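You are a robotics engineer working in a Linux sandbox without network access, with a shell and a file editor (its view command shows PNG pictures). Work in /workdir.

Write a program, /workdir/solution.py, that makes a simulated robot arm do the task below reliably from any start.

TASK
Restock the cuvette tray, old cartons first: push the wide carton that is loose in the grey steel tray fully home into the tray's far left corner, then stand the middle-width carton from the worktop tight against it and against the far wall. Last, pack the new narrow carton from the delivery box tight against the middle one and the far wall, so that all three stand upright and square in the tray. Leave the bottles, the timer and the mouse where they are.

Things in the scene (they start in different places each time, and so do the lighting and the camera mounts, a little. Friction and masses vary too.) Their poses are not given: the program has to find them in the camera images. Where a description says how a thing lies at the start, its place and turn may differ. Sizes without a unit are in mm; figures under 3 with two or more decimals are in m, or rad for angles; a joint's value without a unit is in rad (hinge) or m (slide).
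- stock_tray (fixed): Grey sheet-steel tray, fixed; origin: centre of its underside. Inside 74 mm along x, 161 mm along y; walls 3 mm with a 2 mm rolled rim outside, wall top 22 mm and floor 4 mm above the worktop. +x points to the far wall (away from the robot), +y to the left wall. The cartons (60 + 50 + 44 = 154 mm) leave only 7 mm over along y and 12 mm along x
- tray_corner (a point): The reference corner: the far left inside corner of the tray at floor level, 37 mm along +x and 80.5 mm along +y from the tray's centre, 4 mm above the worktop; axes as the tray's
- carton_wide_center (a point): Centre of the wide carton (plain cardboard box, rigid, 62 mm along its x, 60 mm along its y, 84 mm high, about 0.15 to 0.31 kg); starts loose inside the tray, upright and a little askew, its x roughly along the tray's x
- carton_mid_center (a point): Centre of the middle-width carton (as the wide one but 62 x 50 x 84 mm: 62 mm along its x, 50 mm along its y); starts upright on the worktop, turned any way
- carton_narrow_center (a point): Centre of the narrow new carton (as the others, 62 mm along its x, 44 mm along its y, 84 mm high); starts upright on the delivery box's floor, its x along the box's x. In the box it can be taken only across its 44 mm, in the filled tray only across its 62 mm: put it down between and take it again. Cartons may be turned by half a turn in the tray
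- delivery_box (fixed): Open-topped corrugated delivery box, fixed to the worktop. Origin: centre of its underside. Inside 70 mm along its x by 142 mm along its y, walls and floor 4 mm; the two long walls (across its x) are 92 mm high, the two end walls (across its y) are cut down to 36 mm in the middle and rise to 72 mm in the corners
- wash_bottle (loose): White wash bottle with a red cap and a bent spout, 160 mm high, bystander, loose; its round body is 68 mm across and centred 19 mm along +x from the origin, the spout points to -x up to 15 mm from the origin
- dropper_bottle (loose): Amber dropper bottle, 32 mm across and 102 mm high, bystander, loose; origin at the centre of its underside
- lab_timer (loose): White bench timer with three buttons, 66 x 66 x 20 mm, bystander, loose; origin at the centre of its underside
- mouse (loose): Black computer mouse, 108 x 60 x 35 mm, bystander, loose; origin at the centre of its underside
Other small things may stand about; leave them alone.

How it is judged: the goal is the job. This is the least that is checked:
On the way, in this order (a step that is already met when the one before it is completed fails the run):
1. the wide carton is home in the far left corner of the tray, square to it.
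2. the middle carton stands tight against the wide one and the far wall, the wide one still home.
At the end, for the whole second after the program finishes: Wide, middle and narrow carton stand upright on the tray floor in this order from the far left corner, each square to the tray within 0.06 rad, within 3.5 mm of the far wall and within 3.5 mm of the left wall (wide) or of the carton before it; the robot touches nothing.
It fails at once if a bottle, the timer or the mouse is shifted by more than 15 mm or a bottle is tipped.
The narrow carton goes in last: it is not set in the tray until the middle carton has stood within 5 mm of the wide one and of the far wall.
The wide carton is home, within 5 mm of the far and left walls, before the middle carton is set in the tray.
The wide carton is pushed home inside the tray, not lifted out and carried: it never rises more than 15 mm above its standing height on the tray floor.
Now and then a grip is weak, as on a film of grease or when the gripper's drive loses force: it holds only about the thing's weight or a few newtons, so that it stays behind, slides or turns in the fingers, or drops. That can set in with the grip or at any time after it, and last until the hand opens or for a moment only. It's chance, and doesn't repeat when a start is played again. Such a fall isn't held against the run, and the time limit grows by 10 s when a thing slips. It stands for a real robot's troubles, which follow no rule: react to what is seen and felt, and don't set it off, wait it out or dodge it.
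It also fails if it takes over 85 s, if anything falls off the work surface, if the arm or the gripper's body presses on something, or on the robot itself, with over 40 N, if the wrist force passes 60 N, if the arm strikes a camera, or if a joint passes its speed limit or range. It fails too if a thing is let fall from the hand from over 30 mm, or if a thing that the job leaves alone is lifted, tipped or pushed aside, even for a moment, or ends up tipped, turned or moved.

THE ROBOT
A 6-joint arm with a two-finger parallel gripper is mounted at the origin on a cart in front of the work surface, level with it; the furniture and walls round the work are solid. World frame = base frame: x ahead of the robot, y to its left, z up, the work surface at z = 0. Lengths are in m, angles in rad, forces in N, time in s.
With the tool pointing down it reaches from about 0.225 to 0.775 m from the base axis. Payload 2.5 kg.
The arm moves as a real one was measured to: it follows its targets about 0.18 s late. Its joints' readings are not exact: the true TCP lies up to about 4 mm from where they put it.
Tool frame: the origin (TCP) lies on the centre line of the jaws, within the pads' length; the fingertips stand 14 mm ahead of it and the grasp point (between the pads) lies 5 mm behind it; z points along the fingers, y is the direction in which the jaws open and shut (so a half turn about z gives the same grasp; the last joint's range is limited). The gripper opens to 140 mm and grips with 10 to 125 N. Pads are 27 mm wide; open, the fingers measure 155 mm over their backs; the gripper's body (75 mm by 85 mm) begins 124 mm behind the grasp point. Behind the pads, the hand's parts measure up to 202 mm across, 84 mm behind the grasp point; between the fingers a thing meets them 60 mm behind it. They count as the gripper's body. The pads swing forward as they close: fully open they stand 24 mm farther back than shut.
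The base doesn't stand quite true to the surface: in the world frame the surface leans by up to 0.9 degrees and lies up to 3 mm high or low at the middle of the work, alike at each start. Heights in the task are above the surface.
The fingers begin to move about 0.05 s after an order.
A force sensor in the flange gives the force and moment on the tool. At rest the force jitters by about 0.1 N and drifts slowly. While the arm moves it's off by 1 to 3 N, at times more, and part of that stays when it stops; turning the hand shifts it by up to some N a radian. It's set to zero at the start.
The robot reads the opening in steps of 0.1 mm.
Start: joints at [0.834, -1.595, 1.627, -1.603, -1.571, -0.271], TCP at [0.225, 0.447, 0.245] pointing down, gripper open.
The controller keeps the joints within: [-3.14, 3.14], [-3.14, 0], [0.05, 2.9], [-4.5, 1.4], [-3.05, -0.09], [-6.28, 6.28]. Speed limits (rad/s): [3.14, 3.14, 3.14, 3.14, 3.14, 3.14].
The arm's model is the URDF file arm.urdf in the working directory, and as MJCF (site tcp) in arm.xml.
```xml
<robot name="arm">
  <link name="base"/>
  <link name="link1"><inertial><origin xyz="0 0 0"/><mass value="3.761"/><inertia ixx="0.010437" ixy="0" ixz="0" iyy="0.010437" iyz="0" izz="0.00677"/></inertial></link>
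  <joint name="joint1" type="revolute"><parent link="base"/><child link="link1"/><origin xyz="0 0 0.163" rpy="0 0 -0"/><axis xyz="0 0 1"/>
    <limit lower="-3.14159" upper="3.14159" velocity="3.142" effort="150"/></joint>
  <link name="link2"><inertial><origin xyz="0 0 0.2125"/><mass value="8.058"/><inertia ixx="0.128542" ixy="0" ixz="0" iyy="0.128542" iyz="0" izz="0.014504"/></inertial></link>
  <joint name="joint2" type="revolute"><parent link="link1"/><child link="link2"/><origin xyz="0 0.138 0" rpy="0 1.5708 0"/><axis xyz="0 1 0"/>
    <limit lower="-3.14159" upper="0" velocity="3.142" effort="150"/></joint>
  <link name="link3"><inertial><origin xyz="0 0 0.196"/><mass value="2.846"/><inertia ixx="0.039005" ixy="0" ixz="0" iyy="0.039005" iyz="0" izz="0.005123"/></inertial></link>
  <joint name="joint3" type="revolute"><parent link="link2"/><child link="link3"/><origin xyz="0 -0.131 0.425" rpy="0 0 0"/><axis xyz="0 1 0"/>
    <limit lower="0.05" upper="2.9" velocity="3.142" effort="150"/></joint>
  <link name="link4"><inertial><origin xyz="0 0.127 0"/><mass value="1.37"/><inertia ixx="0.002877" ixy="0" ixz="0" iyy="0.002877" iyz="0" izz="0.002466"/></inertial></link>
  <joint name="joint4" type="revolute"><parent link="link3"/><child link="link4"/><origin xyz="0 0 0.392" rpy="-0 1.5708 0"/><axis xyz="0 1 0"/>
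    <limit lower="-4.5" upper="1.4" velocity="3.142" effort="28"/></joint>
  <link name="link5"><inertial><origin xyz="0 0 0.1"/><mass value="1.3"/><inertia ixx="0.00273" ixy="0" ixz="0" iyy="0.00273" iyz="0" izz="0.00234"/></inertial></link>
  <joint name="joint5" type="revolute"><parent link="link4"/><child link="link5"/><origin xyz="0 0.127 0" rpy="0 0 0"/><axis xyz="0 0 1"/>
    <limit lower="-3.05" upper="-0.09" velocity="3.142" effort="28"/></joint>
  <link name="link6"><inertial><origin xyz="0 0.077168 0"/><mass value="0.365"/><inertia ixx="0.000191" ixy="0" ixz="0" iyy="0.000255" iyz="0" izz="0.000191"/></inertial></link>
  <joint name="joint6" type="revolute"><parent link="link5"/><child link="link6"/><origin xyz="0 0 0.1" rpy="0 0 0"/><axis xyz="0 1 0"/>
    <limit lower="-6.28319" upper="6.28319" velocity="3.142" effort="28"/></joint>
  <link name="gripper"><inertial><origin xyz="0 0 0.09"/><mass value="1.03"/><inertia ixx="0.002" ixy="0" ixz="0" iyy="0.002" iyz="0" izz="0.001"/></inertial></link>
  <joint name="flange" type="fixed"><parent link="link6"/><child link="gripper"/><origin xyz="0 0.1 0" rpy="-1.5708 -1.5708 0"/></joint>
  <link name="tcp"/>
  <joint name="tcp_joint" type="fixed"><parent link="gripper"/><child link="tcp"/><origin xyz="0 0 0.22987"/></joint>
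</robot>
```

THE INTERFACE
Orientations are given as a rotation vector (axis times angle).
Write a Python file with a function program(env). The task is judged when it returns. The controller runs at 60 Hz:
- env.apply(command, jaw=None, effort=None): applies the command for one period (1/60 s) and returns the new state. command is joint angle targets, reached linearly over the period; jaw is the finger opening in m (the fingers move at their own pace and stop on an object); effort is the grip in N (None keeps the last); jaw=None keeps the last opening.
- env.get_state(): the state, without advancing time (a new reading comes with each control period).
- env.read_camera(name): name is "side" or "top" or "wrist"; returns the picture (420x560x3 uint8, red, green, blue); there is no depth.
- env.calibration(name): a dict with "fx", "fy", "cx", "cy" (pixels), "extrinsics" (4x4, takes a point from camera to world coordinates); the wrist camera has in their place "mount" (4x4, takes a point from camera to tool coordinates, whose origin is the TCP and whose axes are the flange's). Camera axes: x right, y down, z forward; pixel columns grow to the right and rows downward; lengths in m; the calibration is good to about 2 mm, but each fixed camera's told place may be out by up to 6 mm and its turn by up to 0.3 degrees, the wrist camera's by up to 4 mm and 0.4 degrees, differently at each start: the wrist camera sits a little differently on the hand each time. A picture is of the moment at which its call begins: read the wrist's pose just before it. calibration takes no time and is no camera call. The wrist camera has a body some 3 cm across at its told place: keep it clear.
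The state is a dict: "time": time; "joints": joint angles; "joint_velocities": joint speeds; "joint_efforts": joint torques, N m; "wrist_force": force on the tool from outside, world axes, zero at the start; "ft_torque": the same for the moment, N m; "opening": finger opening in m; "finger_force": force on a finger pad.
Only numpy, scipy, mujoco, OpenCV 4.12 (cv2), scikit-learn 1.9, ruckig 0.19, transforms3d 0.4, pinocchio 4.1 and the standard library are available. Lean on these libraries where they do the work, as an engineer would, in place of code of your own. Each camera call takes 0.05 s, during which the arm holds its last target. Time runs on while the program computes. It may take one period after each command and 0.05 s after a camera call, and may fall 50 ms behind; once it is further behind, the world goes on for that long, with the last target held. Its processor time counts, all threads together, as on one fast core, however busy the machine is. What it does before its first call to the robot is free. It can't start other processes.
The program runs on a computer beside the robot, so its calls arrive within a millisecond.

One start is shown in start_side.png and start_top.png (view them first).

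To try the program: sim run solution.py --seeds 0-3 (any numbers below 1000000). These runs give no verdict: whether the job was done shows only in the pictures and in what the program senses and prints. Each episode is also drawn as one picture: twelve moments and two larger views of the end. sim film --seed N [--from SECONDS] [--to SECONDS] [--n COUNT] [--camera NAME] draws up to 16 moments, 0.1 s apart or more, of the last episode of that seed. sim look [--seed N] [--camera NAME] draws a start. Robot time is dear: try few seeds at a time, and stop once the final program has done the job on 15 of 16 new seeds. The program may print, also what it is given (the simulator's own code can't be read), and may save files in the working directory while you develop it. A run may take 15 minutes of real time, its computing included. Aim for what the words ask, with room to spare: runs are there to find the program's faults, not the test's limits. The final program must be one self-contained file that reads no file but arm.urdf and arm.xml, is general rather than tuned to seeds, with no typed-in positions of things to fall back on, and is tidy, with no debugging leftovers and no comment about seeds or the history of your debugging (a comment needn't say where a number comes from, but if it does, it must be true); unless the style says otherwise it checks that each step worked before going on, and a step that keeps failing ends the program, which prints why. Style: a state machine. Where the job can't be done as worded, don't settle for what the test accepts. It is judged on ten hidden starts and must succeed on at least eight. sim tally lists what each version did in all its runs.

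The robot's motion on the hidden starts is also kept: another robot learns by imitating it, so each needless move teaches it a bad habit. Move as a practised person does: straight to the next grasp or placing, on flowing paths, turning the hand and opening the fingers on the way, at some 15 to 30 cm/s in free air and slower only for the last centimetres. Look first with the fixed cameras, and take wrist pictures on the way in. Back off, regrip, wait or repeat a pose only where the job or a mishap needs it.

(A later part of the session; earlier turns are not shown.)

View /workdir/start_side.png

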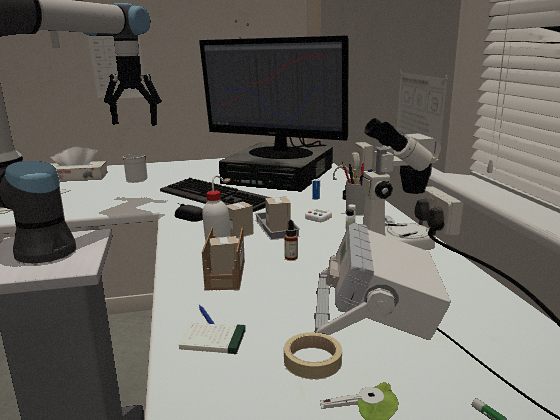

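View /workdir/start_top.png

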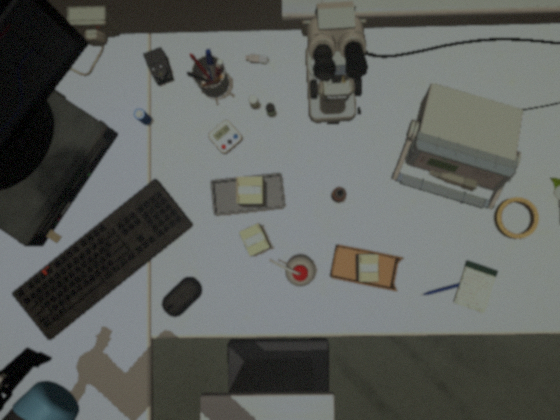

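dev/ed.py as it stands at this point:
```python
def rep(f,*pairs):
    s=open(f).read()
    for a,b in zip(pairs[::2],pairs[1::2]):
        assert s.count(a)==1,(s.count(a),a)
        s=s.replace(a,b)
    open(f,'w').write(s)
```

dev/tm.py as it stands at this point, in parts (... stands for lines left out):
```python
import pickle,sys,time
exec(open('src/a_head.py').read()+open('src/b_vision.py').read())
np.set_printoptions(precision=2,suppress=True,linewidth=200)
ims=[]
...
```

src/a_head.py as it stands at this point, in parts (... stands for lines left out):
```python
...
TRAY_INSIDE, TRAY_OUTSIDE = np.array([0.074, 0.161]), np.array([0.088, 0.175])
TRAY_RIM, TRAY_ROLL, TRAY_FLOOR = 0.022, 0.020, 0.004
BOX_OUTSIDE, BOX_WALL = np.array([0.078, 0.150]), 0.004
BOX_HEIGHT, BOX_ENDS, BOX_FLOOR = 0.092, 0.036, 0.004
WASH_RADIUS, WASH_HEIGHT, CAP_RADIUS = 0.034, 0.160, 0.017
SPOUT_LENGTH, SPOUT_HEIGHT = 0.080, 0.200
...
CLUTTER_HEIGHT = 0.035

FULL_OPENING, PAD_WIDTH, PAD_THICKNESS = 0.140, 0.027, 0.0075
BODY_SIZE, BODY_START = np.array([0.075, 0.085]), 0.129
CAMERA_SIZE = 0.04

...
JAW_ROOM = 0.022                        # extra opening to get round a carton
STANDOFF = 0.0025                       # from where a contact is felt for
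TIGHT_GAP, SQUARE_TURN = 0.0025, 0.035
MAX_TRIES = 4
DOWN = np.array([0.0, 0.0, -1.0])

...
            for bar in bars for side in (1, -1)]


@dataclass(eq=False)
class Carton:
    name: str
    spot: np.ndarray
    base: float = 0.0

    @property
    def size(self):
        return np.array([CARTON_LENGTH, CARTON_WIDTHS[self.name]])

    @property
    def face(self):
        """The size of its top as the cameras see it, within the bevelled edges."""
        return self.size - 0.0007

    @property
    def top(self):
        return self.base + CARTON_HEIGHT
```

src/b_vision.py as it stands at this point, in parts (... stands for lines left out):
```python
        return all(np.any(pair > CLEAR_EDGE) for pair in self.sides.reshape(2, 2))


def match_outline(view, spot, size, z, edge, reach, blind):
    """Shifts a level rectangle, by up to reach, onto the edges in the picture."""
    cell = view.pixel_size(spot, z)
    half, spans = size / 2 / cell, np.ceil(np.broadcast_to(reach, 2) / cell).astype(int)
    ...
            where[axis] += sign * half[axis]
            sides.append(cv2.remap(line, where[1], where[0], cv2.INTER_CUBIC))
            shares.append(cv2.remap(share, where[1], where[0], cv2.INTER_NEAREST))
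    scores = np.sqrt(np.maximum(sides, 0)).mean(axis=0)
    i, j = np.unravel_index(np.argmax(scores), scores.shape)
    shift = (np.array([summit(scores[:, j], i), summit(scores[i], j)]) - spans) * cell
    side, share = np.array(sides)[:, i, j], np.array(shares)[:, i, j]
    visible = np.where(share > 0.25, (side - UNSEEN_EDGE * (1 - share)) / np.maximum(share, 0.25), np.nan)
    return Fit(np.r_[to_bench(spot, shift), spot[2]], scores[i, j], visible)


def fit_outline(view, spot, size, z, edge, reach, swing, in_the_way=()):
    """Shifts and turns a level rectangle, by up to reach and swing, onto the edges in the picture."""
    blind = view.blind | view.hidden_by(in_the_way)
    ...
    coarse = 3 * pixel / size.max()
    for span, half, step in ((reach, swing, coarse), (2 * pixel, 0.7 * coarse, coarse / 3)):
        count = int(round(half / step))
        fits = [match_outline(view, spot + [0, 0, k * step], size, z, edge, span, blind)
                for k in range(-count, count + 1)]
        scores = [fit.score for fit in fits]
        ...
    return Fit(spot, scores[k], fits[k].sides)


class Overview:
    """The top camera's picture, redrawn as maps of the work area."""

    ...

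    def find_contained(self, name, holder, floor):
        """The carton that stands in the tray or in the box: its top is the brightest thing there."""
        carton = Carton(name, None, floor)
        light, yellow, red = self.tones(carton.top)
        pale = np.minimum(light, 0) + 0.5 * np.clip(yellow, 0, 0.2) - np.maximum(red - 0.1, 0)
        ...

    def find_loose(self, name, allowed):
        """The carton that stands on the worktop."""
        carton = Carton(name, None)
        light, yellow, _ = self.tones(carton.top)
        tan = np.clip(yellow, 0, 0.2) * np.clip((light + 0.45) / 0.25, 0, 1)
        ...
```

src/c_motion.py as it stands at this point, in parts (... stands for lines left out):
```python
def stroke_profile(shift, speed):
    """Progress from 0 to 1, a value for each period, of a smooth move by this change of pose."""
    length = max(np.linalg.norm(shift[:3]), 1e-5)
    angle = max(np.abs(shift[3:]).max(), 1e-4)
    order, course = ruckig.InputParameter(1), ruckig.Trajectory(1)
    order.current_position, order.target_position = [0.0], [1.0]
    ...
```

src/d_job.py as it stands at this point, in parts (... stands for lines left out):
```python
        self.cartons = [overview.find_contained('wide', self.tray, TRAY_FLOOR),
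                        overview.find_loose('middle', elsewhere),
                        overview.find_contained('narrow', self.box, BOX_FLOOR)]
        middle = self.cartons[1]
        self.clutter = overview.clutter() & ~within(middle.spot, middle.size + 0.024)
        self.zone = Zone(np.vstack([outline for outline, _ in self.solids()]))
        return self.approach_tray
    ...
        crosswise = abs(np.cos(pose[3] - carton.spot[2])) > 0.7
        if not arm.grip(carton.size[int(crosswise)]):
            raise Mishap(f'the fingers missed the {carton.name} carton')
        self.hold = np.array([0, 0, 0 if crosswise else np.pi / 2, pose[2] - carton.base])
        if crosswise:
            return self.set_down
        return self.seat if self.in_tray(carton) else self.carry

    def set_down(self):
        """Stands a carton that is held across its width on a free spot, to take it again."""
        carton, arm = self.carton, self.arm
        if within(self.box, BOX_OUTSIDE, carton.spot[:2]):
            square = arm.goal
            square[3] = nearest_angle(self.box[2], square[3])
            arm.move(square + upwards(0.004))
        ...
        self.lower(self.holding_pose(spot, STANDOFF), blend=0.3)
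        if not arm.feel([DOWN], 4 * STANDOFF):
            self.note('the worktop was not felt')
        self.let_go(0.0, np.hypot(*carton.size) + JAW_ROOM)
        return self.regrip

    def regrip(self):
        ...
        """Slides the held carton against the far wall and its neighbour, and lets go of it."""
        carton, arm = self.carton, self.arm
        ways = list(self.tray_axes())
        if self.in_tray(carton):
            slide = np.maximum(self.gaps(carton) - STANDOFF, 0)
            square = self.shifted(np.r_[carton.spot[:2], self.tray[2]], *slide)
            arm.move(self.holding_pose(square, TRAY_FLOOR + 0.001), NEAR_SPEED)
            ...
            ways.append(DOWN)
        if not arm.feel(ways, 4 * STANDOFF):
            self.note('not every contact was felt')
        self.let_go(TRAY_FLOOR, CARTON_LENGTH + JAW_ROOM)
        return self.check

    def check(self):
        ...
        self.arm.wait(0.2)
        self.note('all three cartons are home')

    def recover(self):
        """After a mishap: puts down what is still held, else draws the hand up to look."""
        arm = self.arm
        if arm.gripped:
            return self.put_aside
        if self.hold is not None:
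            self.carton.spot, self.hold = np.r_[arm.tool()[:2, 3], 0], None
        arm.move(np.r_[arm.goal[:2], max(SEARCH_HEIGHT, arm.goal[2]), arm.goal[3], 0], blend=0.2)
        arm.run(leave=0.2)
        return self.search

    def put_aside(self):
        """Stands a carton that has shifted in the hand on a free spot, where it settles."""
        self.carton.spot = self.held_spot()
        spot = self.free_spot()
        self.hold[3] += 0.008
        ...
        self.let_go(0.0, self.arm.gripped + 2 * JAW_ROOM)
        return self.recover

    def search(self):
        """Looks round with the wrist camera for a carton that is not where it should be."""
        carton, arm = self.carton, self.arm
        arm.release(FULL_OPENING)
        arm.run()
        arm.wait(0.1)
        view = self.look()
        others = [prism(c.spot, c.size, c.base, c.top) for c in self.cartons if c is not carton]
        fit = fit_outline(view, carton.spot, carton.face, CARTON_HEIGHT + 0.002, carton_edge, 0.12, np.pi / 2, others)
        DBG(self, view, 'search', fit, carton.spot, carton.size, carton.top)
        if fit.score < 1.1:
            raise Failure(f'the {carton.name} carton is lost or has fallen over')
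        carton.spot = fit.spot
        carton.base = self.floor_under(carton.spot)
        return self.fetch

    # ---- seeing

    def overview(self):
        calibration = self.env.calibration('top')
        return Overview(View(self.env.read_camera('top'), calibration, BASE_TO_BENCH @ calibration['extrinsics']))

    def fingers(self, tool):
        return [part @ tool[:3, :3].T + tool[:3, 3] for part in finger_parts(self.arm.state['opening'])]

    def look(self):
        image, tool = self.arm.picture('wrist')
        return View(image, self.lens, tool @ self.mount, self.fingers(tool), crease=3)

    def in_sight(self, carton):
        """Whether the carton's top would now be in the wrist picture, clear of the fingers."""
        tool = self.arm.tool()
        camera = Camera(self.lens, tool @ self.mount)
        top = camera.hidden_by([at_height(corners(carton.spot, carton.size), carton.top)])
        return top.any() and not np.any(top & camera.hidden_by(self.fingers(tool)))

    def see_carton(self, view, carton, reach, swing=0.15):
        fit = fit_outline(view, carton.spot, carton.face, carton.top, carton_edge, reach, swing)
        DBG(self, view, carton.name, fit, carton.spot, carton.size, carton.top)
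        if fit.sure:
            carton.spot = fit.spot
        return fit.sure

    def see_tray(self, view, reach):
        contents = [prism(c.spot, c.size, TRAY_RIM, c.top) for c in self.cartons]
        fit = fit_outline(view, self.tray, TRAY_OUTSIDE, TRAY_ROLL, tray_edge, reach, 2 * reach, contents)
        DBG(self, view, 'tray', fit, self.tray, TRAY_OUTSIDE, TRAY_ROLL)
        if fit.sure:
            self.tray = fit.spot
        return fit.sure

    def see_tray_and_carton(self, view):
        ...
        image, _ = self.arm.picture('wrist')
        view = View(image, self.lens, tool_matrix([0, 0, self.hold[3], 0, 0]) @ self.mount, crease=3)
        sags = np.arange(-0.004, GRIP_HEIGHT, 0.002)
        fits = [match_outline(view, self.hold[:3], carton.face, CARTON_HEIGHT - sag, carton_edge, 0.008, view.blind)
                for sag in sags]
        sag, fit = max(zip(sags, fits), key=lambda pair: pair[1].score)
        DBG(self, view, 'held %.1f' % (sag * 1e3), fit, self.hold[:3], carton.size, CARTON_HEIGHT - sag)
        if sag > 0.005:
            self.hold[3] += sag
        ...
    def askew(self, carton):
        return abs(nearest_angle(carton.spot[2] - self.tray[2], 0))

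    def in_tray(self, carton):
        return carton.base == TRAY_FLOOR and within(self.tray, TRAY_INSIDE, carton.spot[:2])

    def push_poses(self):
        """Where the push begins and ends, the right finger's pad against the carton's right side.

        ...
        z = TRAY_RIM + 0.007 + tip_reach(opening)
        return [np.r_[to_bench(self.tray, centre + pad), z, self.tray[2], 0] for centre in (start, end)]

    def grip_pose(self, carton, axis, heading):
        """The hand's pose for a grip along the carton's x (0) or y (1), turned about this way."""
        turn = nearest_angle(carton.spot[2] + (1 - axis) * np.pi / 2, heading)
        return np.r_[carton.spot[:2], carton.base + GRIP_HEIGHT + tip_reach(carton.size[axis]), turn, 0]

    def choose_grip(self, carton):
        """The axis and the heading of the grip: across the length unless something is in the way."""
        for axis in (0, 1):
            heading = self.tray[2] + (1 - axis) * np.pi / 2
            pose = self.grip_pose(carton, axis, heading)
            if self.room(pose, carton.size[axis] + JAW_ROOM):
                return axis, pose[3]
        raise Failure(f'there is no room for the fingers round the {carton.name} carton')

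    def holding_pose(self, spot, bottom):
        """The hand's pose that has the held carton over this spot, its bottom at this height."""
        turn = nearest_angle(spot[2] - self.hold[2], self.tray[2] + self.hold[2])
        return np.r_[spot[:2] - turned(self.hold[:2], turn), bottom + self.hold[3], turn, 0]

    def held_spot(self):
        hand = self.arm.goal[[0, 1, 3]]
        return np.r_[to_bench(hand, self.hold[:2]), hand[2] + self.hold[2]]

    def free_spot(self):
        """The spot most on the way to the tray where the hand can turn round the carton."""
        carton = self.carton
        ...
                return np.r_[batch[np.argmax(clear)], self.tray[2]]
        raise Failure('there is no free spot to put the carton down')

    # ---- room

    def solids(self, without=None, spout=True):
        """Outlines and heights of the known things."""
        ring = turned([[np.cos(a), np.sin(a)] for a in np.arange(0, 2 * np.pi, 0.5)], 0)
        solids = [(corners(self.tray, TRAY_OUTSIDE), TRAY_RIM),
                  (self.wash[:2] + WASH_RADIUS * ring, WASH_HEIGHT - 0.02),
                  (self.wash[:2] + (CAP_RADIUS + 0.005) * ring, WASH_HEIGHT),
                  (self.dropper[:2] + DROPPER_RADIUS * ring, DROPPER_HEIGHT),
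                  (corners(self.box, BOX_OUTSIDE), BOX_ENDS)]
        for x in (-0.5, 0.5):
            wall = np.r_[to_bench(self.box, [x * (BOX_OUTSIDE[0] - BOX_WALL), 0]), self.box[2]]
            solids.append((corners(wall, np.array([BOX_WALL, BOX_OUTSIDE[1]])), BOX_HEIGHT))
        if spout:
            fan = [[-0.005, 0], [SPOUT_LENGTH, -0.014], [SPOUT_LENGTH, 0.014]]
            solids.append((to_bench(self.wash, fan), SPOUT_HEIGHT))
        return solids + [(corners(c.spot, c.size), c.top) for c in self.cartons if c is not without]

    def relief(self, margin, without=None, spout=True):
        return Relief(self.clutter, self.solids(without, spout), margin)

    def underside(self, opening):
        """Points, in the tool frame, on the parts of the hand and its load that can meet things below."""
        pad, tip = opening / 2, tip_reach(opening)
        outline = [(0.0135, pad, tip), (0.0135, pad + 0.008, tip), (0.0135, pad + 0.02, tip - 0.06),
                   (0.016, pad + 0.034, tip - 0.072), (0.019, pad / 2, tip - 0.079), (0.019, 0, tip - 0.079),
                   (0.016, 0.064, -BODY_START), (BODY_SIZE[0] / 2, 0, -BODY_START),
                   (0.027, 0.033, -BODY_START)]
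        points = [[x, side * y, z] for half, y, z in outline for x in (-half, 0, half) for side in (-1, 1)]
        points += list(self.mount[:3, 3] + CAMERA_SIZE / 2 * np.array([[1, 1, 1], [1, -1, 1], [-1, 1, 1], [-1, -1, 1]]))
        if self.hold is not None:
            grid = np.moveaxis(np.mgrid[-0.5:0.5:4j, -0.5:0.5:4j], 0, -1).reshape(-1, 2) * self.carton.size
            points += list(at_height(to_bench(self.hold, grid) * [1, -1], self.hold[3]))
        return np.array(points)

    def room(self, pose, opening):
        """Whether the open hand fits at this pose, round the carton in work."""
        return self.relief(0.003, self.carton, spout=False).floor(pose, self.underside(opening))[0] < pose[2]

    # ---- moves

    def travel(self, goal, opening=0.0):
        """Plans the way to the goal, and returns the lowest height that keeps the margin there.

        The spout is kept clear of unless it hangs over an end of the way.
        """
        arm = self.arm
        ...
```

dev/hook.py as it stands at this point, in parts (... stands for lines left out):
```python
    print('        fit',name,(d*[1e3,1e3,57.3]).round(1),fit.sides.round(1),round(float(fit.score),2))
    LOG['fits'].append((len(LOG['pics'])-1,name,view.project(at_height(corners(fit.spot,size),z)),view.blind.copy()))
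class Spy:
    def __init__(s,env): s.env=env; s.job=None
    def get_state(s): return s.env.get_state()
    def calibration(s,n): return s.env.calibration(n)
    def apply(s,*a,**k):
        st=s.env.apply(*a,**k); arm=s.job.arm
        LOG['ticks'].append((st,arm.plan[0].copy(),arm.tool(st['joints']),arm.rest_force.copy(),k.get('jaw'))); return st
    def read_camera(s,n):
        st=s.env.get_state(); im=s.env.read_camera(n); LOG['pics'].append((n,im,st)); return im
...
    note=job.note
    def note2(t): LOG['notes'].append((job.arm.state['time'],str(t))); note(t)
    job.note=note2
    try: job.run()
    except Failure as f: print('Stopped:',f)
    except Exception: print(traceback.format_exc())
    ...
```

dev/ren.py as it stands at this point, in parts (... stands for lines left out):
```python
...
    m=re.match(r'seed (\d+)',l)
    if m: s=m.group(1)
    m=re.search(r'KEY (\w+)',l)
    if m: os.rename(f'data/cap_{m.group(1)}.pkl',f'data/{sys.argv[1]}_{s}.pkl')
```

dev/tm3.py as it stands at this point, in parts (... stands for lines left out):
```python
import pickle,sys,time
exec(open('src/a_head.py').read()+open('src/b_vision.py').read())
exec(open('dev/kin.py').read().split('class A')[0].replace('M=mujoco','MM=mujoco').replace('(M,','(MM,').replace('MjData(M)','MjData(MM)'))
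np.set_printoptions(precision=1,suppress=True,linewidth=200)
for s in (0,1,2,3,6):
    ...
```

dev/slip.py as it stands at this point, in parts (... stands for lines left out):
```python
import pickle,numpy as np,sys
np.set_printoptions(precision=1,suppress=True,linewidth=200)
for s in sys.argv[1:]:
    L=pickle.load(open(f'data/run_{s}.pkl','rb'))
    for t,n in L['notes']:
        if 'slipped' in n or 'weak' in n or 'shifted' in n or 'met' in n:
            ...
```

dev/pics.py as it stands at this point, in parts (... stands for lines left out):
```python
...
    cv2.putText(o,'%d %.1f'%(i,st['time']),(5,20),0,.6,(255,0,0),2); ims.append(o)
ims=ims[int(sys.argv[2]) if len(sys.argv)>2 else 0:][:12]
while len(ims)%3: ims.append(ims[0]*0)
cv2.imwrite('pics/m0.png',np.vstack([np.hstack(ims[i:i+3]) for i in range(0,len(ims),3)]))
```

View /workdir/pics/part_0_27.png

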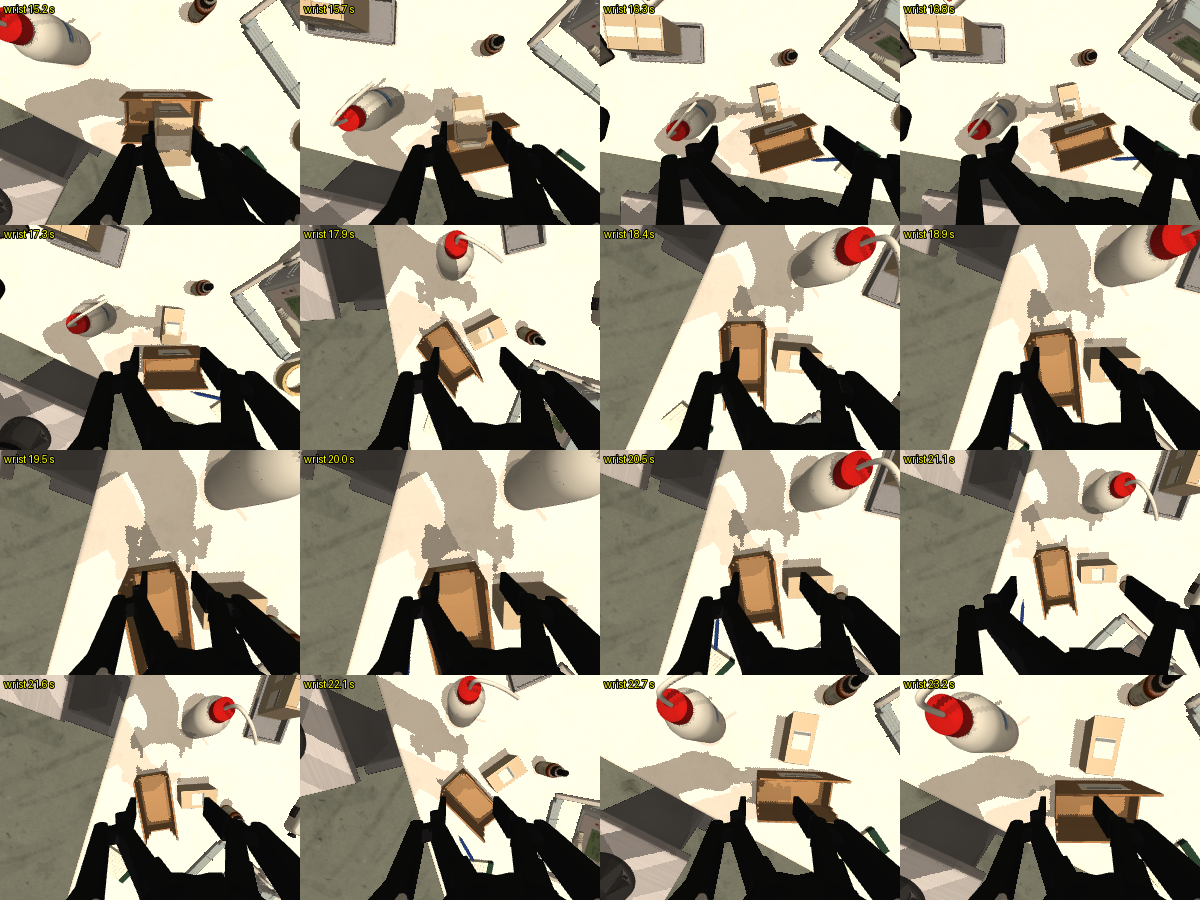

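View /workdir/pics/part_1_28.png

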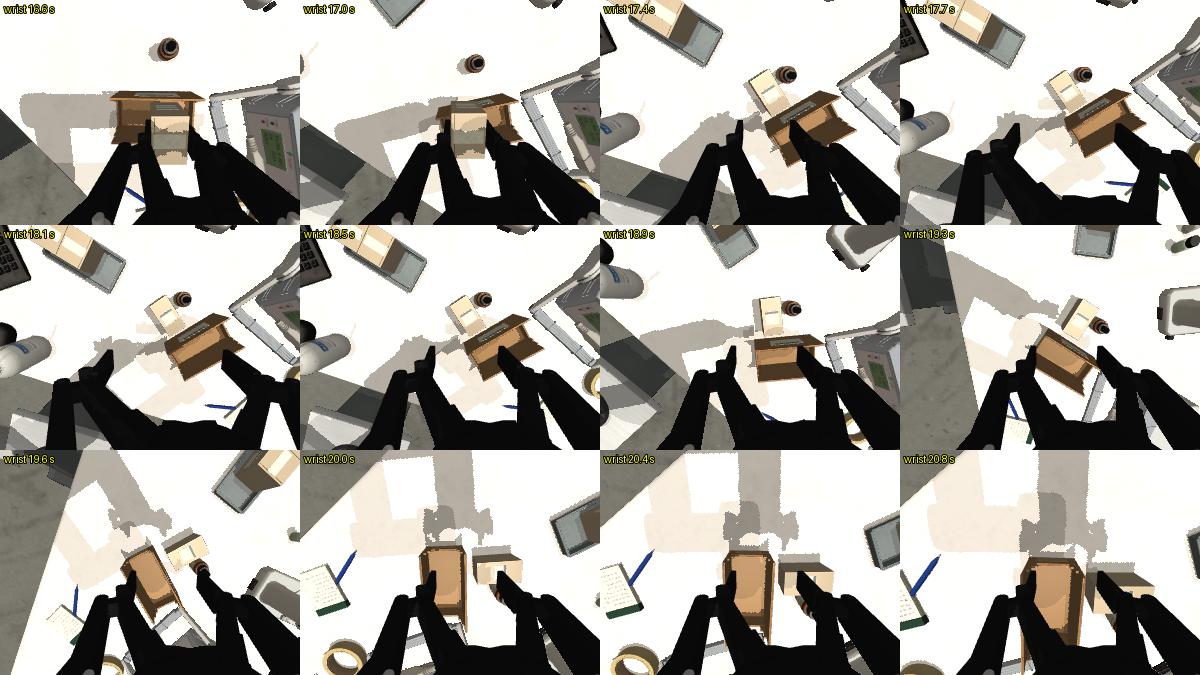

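```bash
cd /workdir; python - <<'E'
import sys; sys.path.insert(0,'dev'); from ed import rep
def block(f,a,b,new):
    s=open(f).read(); i=s.index(a); j=s.index(b,i) if b else len(s); open(f,'w').write(s[:i]+new+s[j:])
block('src/a_head.py','@dataclass(eq=False)',None,'''class Carton:
    """A carton at a spot. Of one that lies on its side, the spot's x axis points to the taped end."""

    def __init__(self, name, base=0.0):
        self.name, self.spot, self.base = name, None, base
        self.standing_shape = np.array([CARTON_LENGTH, CARTON_WIDTHS[name], CARTON_HEIGHT])
        self.shape = self.standing_shape
        self.in_tray = False    # known to stand flat on the tray's floor

    @property
    def upright(self):
        return self.shape[2] == CARTON_HEIGHT

    @property
    def size(self):
        return self.shape[:2]

    @property
    def face(self):
        """The size of its upper face as the cameras see it, within the bevelled edges."""
        return self.size - 0.0007

    @property
    def top(self):
        return self.base + self.shape[2]

    @property
    def body(self):
        return prism(self.spot, self.size, self.base, self.top)

''')
rep('src/a_head.py',"MAX_TRIES = 4","MAX_TRIES = 6","BOX_HEIGHT, BOX_ENDS, BOX_FLOOR = 0.092, 0.036, 0.004","BOX_HEIGHT, BOX_CORNERS, BOX_ENDS, BOX_FLOOR = 0.092, 0.072, 0.036, 0.004",
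"DOWN = np","TIPPING_LEAN = np.pi / 4                # of the hand, either way, to stand up a fallen carton\nDOWN = np",
"BODY_SIZE, BODY_START = np.array([0.075, 0.085]), 0.129","BODY_RADIUS, BODY_START, WRIST_START = 0.043, 0.129, 0.33")
rep('src/b_vision.py',"Carton(name, None, floor)","Carton(name, floor)","Carton(name, None)","Carton(name)",
"def match_outline(view, spot, size, z, edge, reach, blind):\n    \"\"\"Shifts a level rectangle, by up to reach, onto the edges in the picture.\"\"\"","def match_outline(view, spot, size, z, edge, reach, blind, fill=None):\n    \"\"\"Shifts a level rectangle, by up to reach, onto the edges in the picture.\n\n    With fill, which rates tones from 0 to 1, the rectangle's inside has to look right as well.\n    \"\"\"",
'''    scores = np.sqrt(np.maximum(sides, 0)).mean(axis=0)
''','''    scores = np.sqrt(np.maximum(sides, 0)).mean(axis=0)
    if fill:
        filled = cv2.blur(np.float32(fill(*tones) * seen), tuple(2 * half[::-1].astype(int) - 1))
        scores *= np.minimum(filled[tuple(shifts)] / 0.55, 1)
''',"swing, in_the_way=()):","swing, in_the_way=(), fill=None):","edge, span, blind)","edge, span, blind, fill)",
'''class Overview:''','''def tape_contrast(view, carton):
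    """How much less yellow the band across the carton's top is than the cardboard beside it."""
    local = np.moveaxis(np.mgrid[-0.36:0.36:3j, -0.3:0.3:9j], 0, -1) * carton.size
    left, band, right = np.median(view.sample(at_height(to_bench(carton.spot, local), carton.top))[1], axis=1)
    return (left + right) / 2 - band


def find_fallen(view, carton, box, in_the_way):
    """Finds the carton within a hand's breadth of its spot: standing, in the box, or on either side."""
    light = view.tones[..., 0]
    plain_light, plain_yellow, _ = np.median(view.tones[light > np.median(light)], axis=0)

    def cardboard(light, yellow, _):
        return np.clip((yellow - plain_yellow - 0.04) / 0.08, 0, 1) * np.clip((light - plain_light + 1.35) / 0.25, 0, 1)

    length, width, height = carton.standing_shape
    outside = (carton.spot, 0.11, np.pi / 2, in_the_way + [prism(box, BOX_OUTSIDE, 0, BOX_HEIGHT)])
    best, least = None, 1.0
    for shape, base, (spot, reach, swing, bodies) in (
            (carton.standing_shape, 0.0, outside), (carton.standing_shape, TRAY_RIM / 2, outside),
            (carton.standing_shape, BOX_FLOOR, (box, (0.012, 0.055), 0.25, in_the_way)),
            ([height, length, width], 0.0, outside), ([height, width, length], 0.0, outside)):
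        guess = Carton(carton.name, base)
        guess.shape = np.array(shape)
        fit = fit_outline(view, spot, guess.face, guess.top, carton_edge, reach, swing, bodies, cardboard)
        guess.spot = fit.spot
        DBG(None, view, 'search %s %.2f' % (guess.shape, tape_contrast(view, guess)), fit, carton.spot, guess.size, guess.top)
        taped = tape_contrast(view, guess) > 0.04
        score = fit.score + 0.15 * taped
        if fit.clear.sum() >= 3 and score > least and (taped or not guess.upright):
            best, least = guess, score
    return best


class Overview:''')
rep('src/c_motion.py',"angle = max(np.abs(shift[3:]).max(), 1e-4)","angle = max(abs(shift[3]), 1.7 * abs(shift[4]), 1e-4)")
F='src/d_job.py'
rep(F,"        middle = self.cartons[1]\n","        wide, middle, _ = self.cartons\n        wide.in_tray = True\n",
"self.hold = np.array([0, 0, 0 if crosswise else np.pi / 2, pose[2] - carton.base])","reversed_ = not carton.upright and np.cos(pose[3] - carton.spot[2]) < 0\n        self.hold = np.array([0, 0, np.pi * reversed_ if crosswise else np.pi / 2, pose[2] - carton.base])",
"return self.seat if self.in_tray(carton) else self.carry","return self.seat if carton.in_tray else self.carry",
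"        if self.in_tray(carton):\n            slide","        if carton.in_tray:\n            slide",
"        self.let_go(TRAY_FLOOR, CARTON_LENGTH + JAW_ROOM)\n","        carton.in_tray = True\n        self.let_go(TRAY_FLOOR, CARTON_LENGTH + JAW_ROOM)\n",
"        if within(self.box, BOX_OUTSIDE, carton.spot[:2]):\n            square","        if carton.upright and within(self.box, BOX_OUTSIDE, carton.spot[:2]):\n            square",
"        self.let_go(0.0, np.hypot(*carton.size) + JAW_ROOM)\n        return self.regrip","        self.let_go(0.0, self.turning_opening())\n        return self.regrip if carton.upright else self.stand_up",
"self.free_spot(), 0.0, np.hypot(*carton.size) + JAW_ROOM","self.free_spot(), 0.0, self.turning_opening()",
"        if arm.picked is not None:\n            spot, base","        if arm.picked is not None or carton.in_tray:\n            spot, base",
"np.arange(-0.004, CARTON_HEIGHT - GRIP_HEIGHT, 0.002)","np.arange(-0.004, CARTON_HEIGHT - GRIP_HEIGHT, 0.002)",
"carton.face, CARTON_HEIGHT - sag, carton_edge","carton.face, carton.shape[2] - sag, carton_edge","carton.size, CARTON_HEIGHT - sag)","carton.size, carton.shape[2] - sag)",
"or not self.in_tray(c)","or not c.in_tray","        if self.in_tray(carton):\n            return 0,","        if carton.in_tray:\n            return 0,",
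"self.tray[2] + self.hold[2])","self.tray[2] + self.hold[2] % np.pi)",
"contents = [prism(c.spot, c.size, TRAY_RIM, c.top) for c in self.cartons]","contents = [carton.body for carton in self.cartons]")
block(F,"    def in_tray(self","    def first_loose","")
block(F,"    def floor_under(self","    def push_poses","")
block(F,"    def recover(self","    def put_down",'''    def recover(self):
        """After a mishap: puts down what is still held, else draws the hand up to look."""
        arm = self.arm
        if arm.gripped and self.hold is not None:
            return self.put_down
        if arm.gripped:
            arm.release(arm.gripped + JAW_ROOM)
        if self.hold is not None:
            self.carton.spot, self.hold = np.r_[arm.tool()[:2, 3], 0], None
        arm.move(np.r_[arm.goal[:2], max(SEARCH_HEIGHT, arm.goal[2]), arm.goal[3], 0], blend=0.1)
        arm.run(leave=0.35)
        return self.search

''')
block(F,"    def search(self","    # ---- seeing",'''    def search(self):
        """Looks down on the place where the carton was lost, if need be from a second side."""
        carton, arm = self.carton, self.arm
        arm.jaw = 0.11
        bodies = [other.body for other in self.cartons if other is not carton]
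        bodies += [prism(self.wash, np.full(2, 1.8 * WASH_RADIUS), 0, WASH_HEIGHT - 0.02)]
        for turn in (arm.goal[3], nearest_angle(arm.goal[3] + np.pi / 2, self.tray[2] + np.pi / 4)):
            self.travel(np.r_[carton.spot[:2] - turned([0.05, 0], turn), SEARCH_HEIGHT, turn, 0], arm.jaw)
            arm.run()
            arm.wait(0.15)
            found = find_fallen(self.look(), carton, self.box, bodies)
            if found:
                break
        else:
            raise Failure(f'the {carton.name} carton is lost')
        if self.homed == 0 and not (found.upright and within(self.tray, TRAY_INSIDE, found.spot[:2])):
            raise Failure('the wide carton no longer stands in the tray')
        if not found.upright and to_local(found.spot, carton.spot[:2])[0] > 0:
            found.spot[2] += np.pi      # it has toppled away from where it was lost
        found.in_tray = self.homed == 0
        if found.in_tray:
            found.base = TRAY_FLOOR
        self.cartons[self.homed] = found
        return self.fetch

    def stand_up(self):
        """Takes a lying carton with the hand leaning one way, and stands it up by leaning the other way."""
        carton, arm = self.carton, self.arm
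        pose = arm.goal
        pose[2], pose[4] = carton.top / 2, TIPPING_LEAN * np.sign(np.cos(carton.spot[2] - pose[3]))
        arm.move(pose)
        arm.run()
        arm.wait(0.2)
        if not arm.grip(carton.size[1]):
            raise Mishap(f'the fingers missed the {carton.name} carton')
        arm.trusted = False
        pose[2] = np.hypot(CARTON_HEIGHT, carton.top) / 2 + 0.01
        arm.move(pose)
        pose[4] *= -1
        arm.move(pose, blend=0.2)
        pose[2] = CARTON_HEIGHT / 2 + 2 * STANDOFF
        self.lower(pose, 0.1)
        arm.feel([DOWN], 5 * STANDOFF)
        carton.spot[2] += np.pi / 2 * (carton.size[1] == CARTON_LENGTH)
        carton.shape = carton.standing_shape
        arm.release(self.turning_opening())
        arm.move(arm.goal * [1, 1, 1, 1, 0] + upwards(0.008))
        return self.regrip

''')
block(F,"    def grip_pose(self","    def holding_pose",'''    def grip_pose(self, carton, axis, heading):
        """The hand's pose for a grip along the carton's x (0) or y (1), turned about this way."""
        turn = nearest_angle(carton.spot[2] + (1 - axis) * np.pi / 2, heading)
        tips = carton.top - min(CARTON_HEIGHT - GRIP_HEIGHT, carton.shape[2] / 2 + 0.005)
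        return np.r_[carton.spot[:2], tips + tip_reach(carton.size[axis]), turn, 0]

    def choose_grip(self, carton):
        """The axis and the heading of the grip: across the length unless something is in the way."""
        if carton.in_tray:
            return 0, self.tray[2] + np.pi / 2
        for axis in (0, 1) if carton.upright else (1,):
            heading = self.tray[2] + (1 - axis) * np.pi / 2
            pose = self.grip_pose(carton, axis, heading)
            if self.room(pose, carton.size[axis] + JAW_ROOM):
                return axis, pose[3]
        raise Failure(f'there is no room for the fingers round the {carton.name} carton')

''')
block(F,"    def free_spot(self","    # ---- room",'''    def turning_opening(self):
        """The opening with which the hand can turn round a standing carton, or lean over a lying one."""
        size = self.carton.size
        return (np.hypot(*size) if self.carton.upright else size[1]) + JAW_ROOM

    def free_spot(self):
        """The bare spot most on the way to the tray that has room for the hand to turn, or to lean."""
        carton = self.carton
        points = GRID[::4, ::4].reshape(-1, 2)
        bare = cv2.distanceTransform((~self.clutter).astype(np.uint8), cv2.DIST_L2, 3)[::4, ::4].ravel() * CELL
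        points = points[self.zone.holds(points) & (bare > np.hypot(*carton.size) / 2 + 0.004)]
        if carton.upright:
            turns, z = [self.tray[2]], GRIP_HEIGHT + tip_reach(carton.size[1])
            sweep = np.linspace([0, 0], [np.pi / 2, 0], 6)
        else:
            turns, z = np.pi / 2 + np.array([0, -0.4, 0.4]), CARTON_HEIGHT / 2
            sweep = np.linspace([0, -TIPPING_LEAN], [0, TIPPING_LEAN], 9)
            points = points[np.linalg.norm(points, axis=1) < 0.56]
        ends = np.array([carton.spot[:2], self.home(carton)[:2]])
        points = points[np.argsort(np.linalg.norm(points[:, None] - ends, axis=2) @ [1.1, 1])]
        relief, underside = self.relief(MARGIN, carton), self.underside(self.turning_opening())
        spots = np.array([[*point, nearest_angle(turn, self.tray[2])] for point in points for turn in turns])
        for batch in np.array_split(spots, len(spots) // 25 + 1):
            poses = np.array([[x, y, z, turn + extra, lean] for x, y, turn in batch for extra, lean in sweep])
            clear = np.all(relief.floor(poses.reshape(-1, 5), underside).reshape(-1, len(sweep)) < z, axis=1)
            if clear.any():
                return batch[np.argmax(clear)]
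        raise Failure('there is no free spot to put the carton down')

''')
block(F,"    def solids(self","    # ---- moves",'''    def solids(self, without=None, spout=True):
        """Outlines and heights of the known things."""
        ring = np.array([[np.cos(a), np.sin(a)] for a in np.arange(0, 2 * np.pi, 0.5)])
        solids = [(corners(self.tray, TRAY_OUTSIDE), TRAY_RIM),
                  (self.wash[:2] + WASH_RADIUS * ring, WASH_HEIGHT - 0.02),
                  (self.wash[:2] + (CAP_RADIUS + 0.005) * ring, WASH_HEIGHT),
                  (self.dropper[:2] + DROPPER_RADIUS * ring, DROPPER_HEIGHT),
                  (corners(self.box, BOX_OUTSIDE), BOX_ENDS)]
        for side in (-1, 1):
            wall = side * (BOX_OUTSIDE / 2 - [[0, 0], [BOX_WALL, 0]])
            solids.append((to_bench(self.box, np.vstack([wall, wall[::-1] * [1, -1]])), BOX_HEIGHT))
            for end in (-1, 1):
                corner = (BOX_OUTSIDE / 2 - [[0, 0], [0.018, 0], [0.018, BOX_WALL], [0, BOX_WALL]]) * [side, end]
                solids.append((to_bench(self.box, corner), BOX_CORNERS))
        if spout:
            fan = [[-0.005, 0], [SPOUT_LENGTH, -0.014], [SPOUT_LENGTH, 0.014]]
            solids.append((to_bench(self.wash, fan), SPOUT_HEIGHT))
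        return solids + [(corners(c.spot, c.size), c.top) for c in self.cartons if c is not without]

    def relief(self, margin, without=None, spout=True):
        return Relief(self.clutter, self.solids(without, spout), margin)

    def underside(self, opening, loaded=False):
        """Points, in the tool frame, on the parts of the hand and its load that can meet things below."""
        pad, tip = opening / 2, tip_reach(opening)
        outline = [(0.0135, pad, tip), (0.0135, pad + 0.008, tip), (0.0135, pad + 0.02, tip - 0.06),
                   (0.016, pad + 0.034, tip - 0.072), (0.019, pad / 2, tip - 0.079), (0.019, 0, tip - 0.079),
                   (0.016, 0.064, -BODY_START)]
        for z in np.linspace(-BODY_START, -WRIST_START, 6):
            outline += [(0.88 * BODY_RADIUS, 0, z), (0.63 * BODY_RADIUS, 0.77 * BODY_RADIUS, z)]
        points = [[x, side * y, z] for half, y, z in outline for x in (-half, 0, half) for side in (-1, 1)]
        points += list(self.mount[:3, 3] + prism(np.zeros(3), np.full(2, CAMERA_SIZE), -CAMERA_SIZE / 2, CAMERA_SIZE / 2))
        if loaded:
            grid = np.moveaxis(np.mgrid[-0.5:0.5:4j, -0.5:0.5:4j], 0, -1).reshape(-1, 2) * self.carton.size
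            points += list(at_height(to_bench(self.hold, grid) * [1, -1], self.hold[3]))
        return np.unique(points, axis=0)

    def room(self, pose, opening):
        """Whether the open hand fits among the known things at this pose, round the carton in work."""
        relief = Relief(np.zeros_like(self.clutter), self.solids(self.carton, spout=False), 0.003)
        return relief.floor(pose, self.underside(opening))[0] < pose[2]

''')
rep('dev/hook.py',"        st=s.env.apply(*a,**k)\n","        if LOG['notes'] and LOG['notes'][-1][1]=='grasp' and s.saved!=len(LOG['notes']) and any(n=='search' for t,n in LOG['notes']): s.saved=len(LOG['notes']); s.save()\n        st=s.env.apply(*a,**k)\n","s.job=None","s.job=None; s.saved=0")
s=open('dev/hook.py').read(); i=s.index('    try: job.run()')
s=s[:i]+'''    def save():
        k=hashlib.md5(env.calibration('top')['extrinsics'].tobytes()).hexdigest()[:6]
        LOG['job']={n:getattr(job,n) for n in ('mount','tray','box','wash','dropper','clutter','lens')}; LOG['top']=env.calibration('top'); LOG['cartons']=[(c.name,c.spot,c.base) for c in job.cartons]
        pickle.dump(LOG,open(f'data/cap_{k}.pkl','wb'))
    spy.save=save; print('KEY',hashlib.md5(env.calibration('top')['extrinsics'].tobytes()).hexdigest()[:6])
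    try: job.run()
    except Failure as f: print('Stopped:',f)
    except Exception: print(traceback.format_exc())
    finally: save()
'''
open('dev/hook.py','w').write(s)
rep('dev/ren.py',"if m: os.rename","if m and os.path.exists(f'data/cap_{m.group(1)}.pkl'): os.rename")
E
cat > dev/ts.py <<'E'
import pickle,sys,time,glob
exec(open('src/a_head.py').read()+open('src/b_vision.py').read())
exec(open('dev/kin.py').read().split('class A')[0].replace('M=mujoco','MM=mujoco').replace('(M,','(MM,').replace('MjData(M)','MjData(MM)'))
np.set_printoptions(precision=3,suppress=True,linewidth=200)
def DBG(j,v,n,fit,*a): print('     ',n,fit.sides.round(1),round(float(fit.score),2))
ims=[];TC=[]
for s in range(31):
    try: L=pickle.load(open(f'data/run_{s}.pkl','rb'))
    except: continue
    cal=L['job']['lens']; M=L['job']['mount']; J=L['job']
    def view(j):
        n,im,st=L['pics'][j]; T=BASE_TO_BENCH@fk(st['joints']); return View(im,cal,T@M,[p@T[:3,:3].T+T[:3,3] for p in finger_parts(st['opening'])],3)
    def spot(v,P,z):
        H=np.linalg.inv(v.matrix@np.array([[1,0,0],[0,1,0],[0,0,z],[0,0,1]])); q=np.c_[P,np.ones(4)]@H.T; q=q[:,:2]/q[:,2:]
        return np.r_[q.mean(0),np.arctan2(*(q[0]-q[1])[::-1])]
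    for j,name,P,bl in L['fits']:
        if name in CARTON_WIDTHS and s<29: v=view(j); c=Carton(name,.002); c.spot=spot(v,P,c.top); TC.append(tape_contrast(v,c))
    for t,n in L['notes']:
        if n!='search' or (s==29 and t>14): continue
        j=[i for i,p in enumerate(L['pics']) if p[2]['time']>t][0]; v=view(j); homed=sum(1 for tt,nn in L['notes'] if 'carton:' in nn and tt<t)
        c=Carton(list(CARTON_WIDTHS)[homed]); tl=[tt for tt,nn in L['notes'] if 'slipped' in nn and tt<t][-1]; c.spot=np.r_[[k[2][:2,3] for k in L['ticks'] if k[0]['time']>=tl][0],0]
        bodies=[prism(sp,np.array([.062,CARTON_WIDTHS[nm]]),0,.088) for nm,sp,b in L['cartons'][:homed]]+[prism(J['wash'],np.full(2,.06),0,.14)]
        print(s,t,c.name); t0=time.process_time(); f=find_fallen(v,c,J['box'],bodies); print('   ->',f and (f.shape,f.base),round(time.process_time()-t0,2))
        o=L['pics'][j][1][:,:,::-1].copy()
        if f: cv2.polylines(o,[(v.project(at_height(corners(f.spot,f.size),f.top))*16).astype('i4')],True,(0,0,255),1,cv2.LINE_AA,4)
        ims.append(o[:300,60:520])
print('tape',np.percentile(TC,[0,1,5,50,100]),len(TC))
while len(ims)%4: ims.append(ims[0]*0)
cv2.imwrite('pics/m0.png',np.vstack([np.hstack(ims[i:i+4]) for i in range(0,len(ims),4)]))
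E
python dev/ts.py
```

View /workdir/pics/m0.png

```text
10 10.9167 middle
      search [0.062 0.05  0.084] 0.10 [1.5 1.8 2.6 1.8] 1.38
      search [0.062 0.05  0.084] 0.10 [1.9 1.8 2.5 1.7] 1.41
      search [0.062 0.05  0.084] 0.10 [3.1 0.4 0.9 3.7] 1.2
      search [0.084 0.062 0.05 ] -0.03 [0.6 1.9 1.5 0.3] 0.99
      search [0.084 0.05  0.062] -0.03 [0.8 1.9 0.2 1.4] 0.99
   -> (array([0.062, 0.05 , 0.084]), 0.011) 1.53
16 16.2917 narrow
      search [0.062 0.044 0.084] -0.02 [1.4 1.4 nan 0.7] 0.95
      search [0.062 0.044 0.084] 0.01 [0.1 2.1 1.6 0.7] 0.97
      search [0.062 0.044 0.084] 0.11 [2.6 2.1 2.4 2.2] 1.53
      search [0.084 0.062 0.044] 0.01 [0.2 1.7 1.5 0.4] 0.88
      search [0.084 0.044 0.062] -0.02 [1.  0.4 2.8 0.2] 0.95
   -> (array([0.062, 0.044, 0.084]), 0.004) 1.62
16 24.7833 narrow
      search [0.062 0.044 0.084] 0.24 [2.3 2.3 2.7 2. ] 1.51
      search [0.062 0.044 0.084] 0.24 [2.1 2.1 2.6 1.9] 1.47
      search [0.062 0.044 0.084] -0.18 [0.7 nan 0.4 nan] 0.22
      search [0.084 0.062 0.044] 0.09 [2.  0.3 2.6 0.1] 1.02
      search [0.084 0.044 0.062] 0.07 [2.5 0.3 1.6 1.3] 1.13
   -> (array([0.062, 0.044, 0.084]), 0.0) 1.4
19 15.2667 narrow
      search [0.062 0.044 0.084] 0.09 [0.3 1.3 0.5 0.3] 0.38
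      search [0.062 0.044 0.084] 0.05 [0.2 1.2 0.5 0.2] 0.39
      search [0.062 0.044 0.084] 0.12 [2.2 3.1 2.3 2.1] 1.55
      search [0.084 0.062 0.044] -0.00 [0.2 1.  0.2 1.1] 0.31
      search [0.084 0.044 0.062] 0.03 [0.3 1.2 0.4 0.3] 0.36
   -> (array([0.062, 0.044, 0.084]), 0.004) 1.59
20 15.9667 narrow
      search [0.062 0.044 0.084] -0.06 [0.8 0.6 0.4 0.4] 0.63
      search [0.062 0.044 0.084] 0.01 [0.8 0.5 0.6 0.3] 0.63
      search [0.062 0.044 0.084] 0.15 [2.5 2.6 2.4 2.6] 1.59
      search [0.084 0.062 0.044] 0.18 [0.2 0.7 0.3 0.6] 0.29
      search [0.084 0.044 0.062] -0.15 [0.7 0.1 0.3 0.5] 0.4
   -> (array([0.062, 0.044, 0.084]), 0.004) 1.5
22 9.4167 middle
      search [0.062 0.05  0.084] 0.09 [1.9 1.9 2.9 2. ] 1.47
      search [0.062 0.05  0.084] 0.09 [1.7 1.7 2.8 1.8] 1.41
      search [0.062 0.05  0.084] 0.26 [2.1 nan 3.5 nan] 0.87
      search [0.084 0.062 0.05 ] -0.04 [1.  1.8 1.3 0.3] 1.01
      search [0.084 0.05  0.062] -0.02 [2.9 0.6 1.3 0.4] 1.06
   -> (array([0.062, 0.05 , 0.084]), 0.0) 1.5
24 15.8917 narrow
      search [0.062 0.044 0.084] 0.27 [2.6 1.7 2.5 2.1] 1.41
      search [0.062 0.044 0.084] 0.27 [2.6 0.9 2.4 2. ] 1.33
      search [0.062 0.044 0.084] 0.09 [2.4 0.5 2.1 0.5] 0.86
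      search [0.084 0.062 0.044] 0.35 [2.2 0.4 2.1 0.6] 1.1
      search [0.084 0.044 0.062] 0.24 [2.5 0.4 1.6 0.9] 1.1
   -> (array([0.062, 0.044, 0.084]), 0.0) 1.28
25 17.675 narrow
      search [0.062 0.044 0.084] 0.15 [1.9 2.5 1.9 1.7] 1.41
      search [0.062 0.044 0.084] 0.15 [0.9 2.1 2.  1.9] 1.3
      search [0.062 0.044 0.084] -0.05 [0.5 2.1 2.3 0.6] 1.11
      search [0.084 0.062 0.044] 0.14 [0.2 2.2 0.2 1.7] 0.94
      search [0.084 0.044 0.062] 0.04 [0.2 2.6 1.9 0.6] 1.05
   -> (array([0.062, 0.044, 0.084]), 0.0) 1.48
26 10.3583 middle
      search [0.062 0.05  0.084] 0.16 [1.5 1.8 2.7 2. ] 1.41
      search [0.062 0.05  0.084] 0.16 [1.7 2.  2.4 1.8] 1.4
      search [0.062 0.05  0.084] 0.02 [nan nan nan nan] 0.0
      search [0.084 0.062 0.05 ] -0.07 [2.7 0.9 1.4 0.2] 1.07
      search [0.084 0.05  0.062] 0.01 [2.7 1.  1.3 0.3] 1.09
   -> (array([0.062, 0.05 , 0.084]), 0.0) 1.47
26 14.6833 middle
      search [0.062 0.05  0.084] 0.12 [1.7 2.3 2.2 1.7] 1.4
      search [0.062 0.05  0.084] 0.12 [2.3 2.3 2.1 1.5] 1.43
      search [0.062 0.05  0.084] 0.05 [nan nan nan nan] 0.0
      search [0.084 0.062 0.05 ] 0.01 [2.5 0.8 2.  0.2] 1.08
      search [0.084 0.05  0.062] -0.01 [0.5 2.2 1.8 0.4] 1.05
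   -> (array([0.062, 0.05 , 0.084]), 0.011) 1.52
29 12.6583 middle
      search [0.062 0.05  0.084] 0.08 [2.2 1.7 1.  1.7] 1.27
      search [0.062 0.05  0.084] 0.09 [2.  1.4 1.5 1.6] 1.27
      search [0.062 0.05  0.084] 0.14 [nan nan nan nan] 0.0
      search [0.084 0.062 0.05 ] 0.00 [2.1 0.3 1.4 0.3] 0.94
      search [0.084 0.05  0.062] 0.01 [2.3 0.4 0.5 1.6] 1.04
   -> (array([0.062, 0.05 , 0.084]), 0.011) 1.56
30 20.4583 narrow
      search [0.062 0.044 0.084] 0.00 [nan 2.  2.  1.2] 1.13
      search [0.062 0.044 0.084] 0.16 [2.3 2.2 nan 1.7] 1.26
      search [0.062 0.044 0.084] 0.03 [nan nan nan nan] 0.0
      search [0.084 0.062 0.044] 0.07 [1.2 2.3 nan 1.6] 1.15
      search [0.084 0.044 0.062] 0.02 [0.6 1.9 nan 1.5] 1.03
   -> (array([0.062, 0.044, 0.084]), 0.011) 1.34
tape [-0.039  0.058  0.089  0.132  0.303] 278
```

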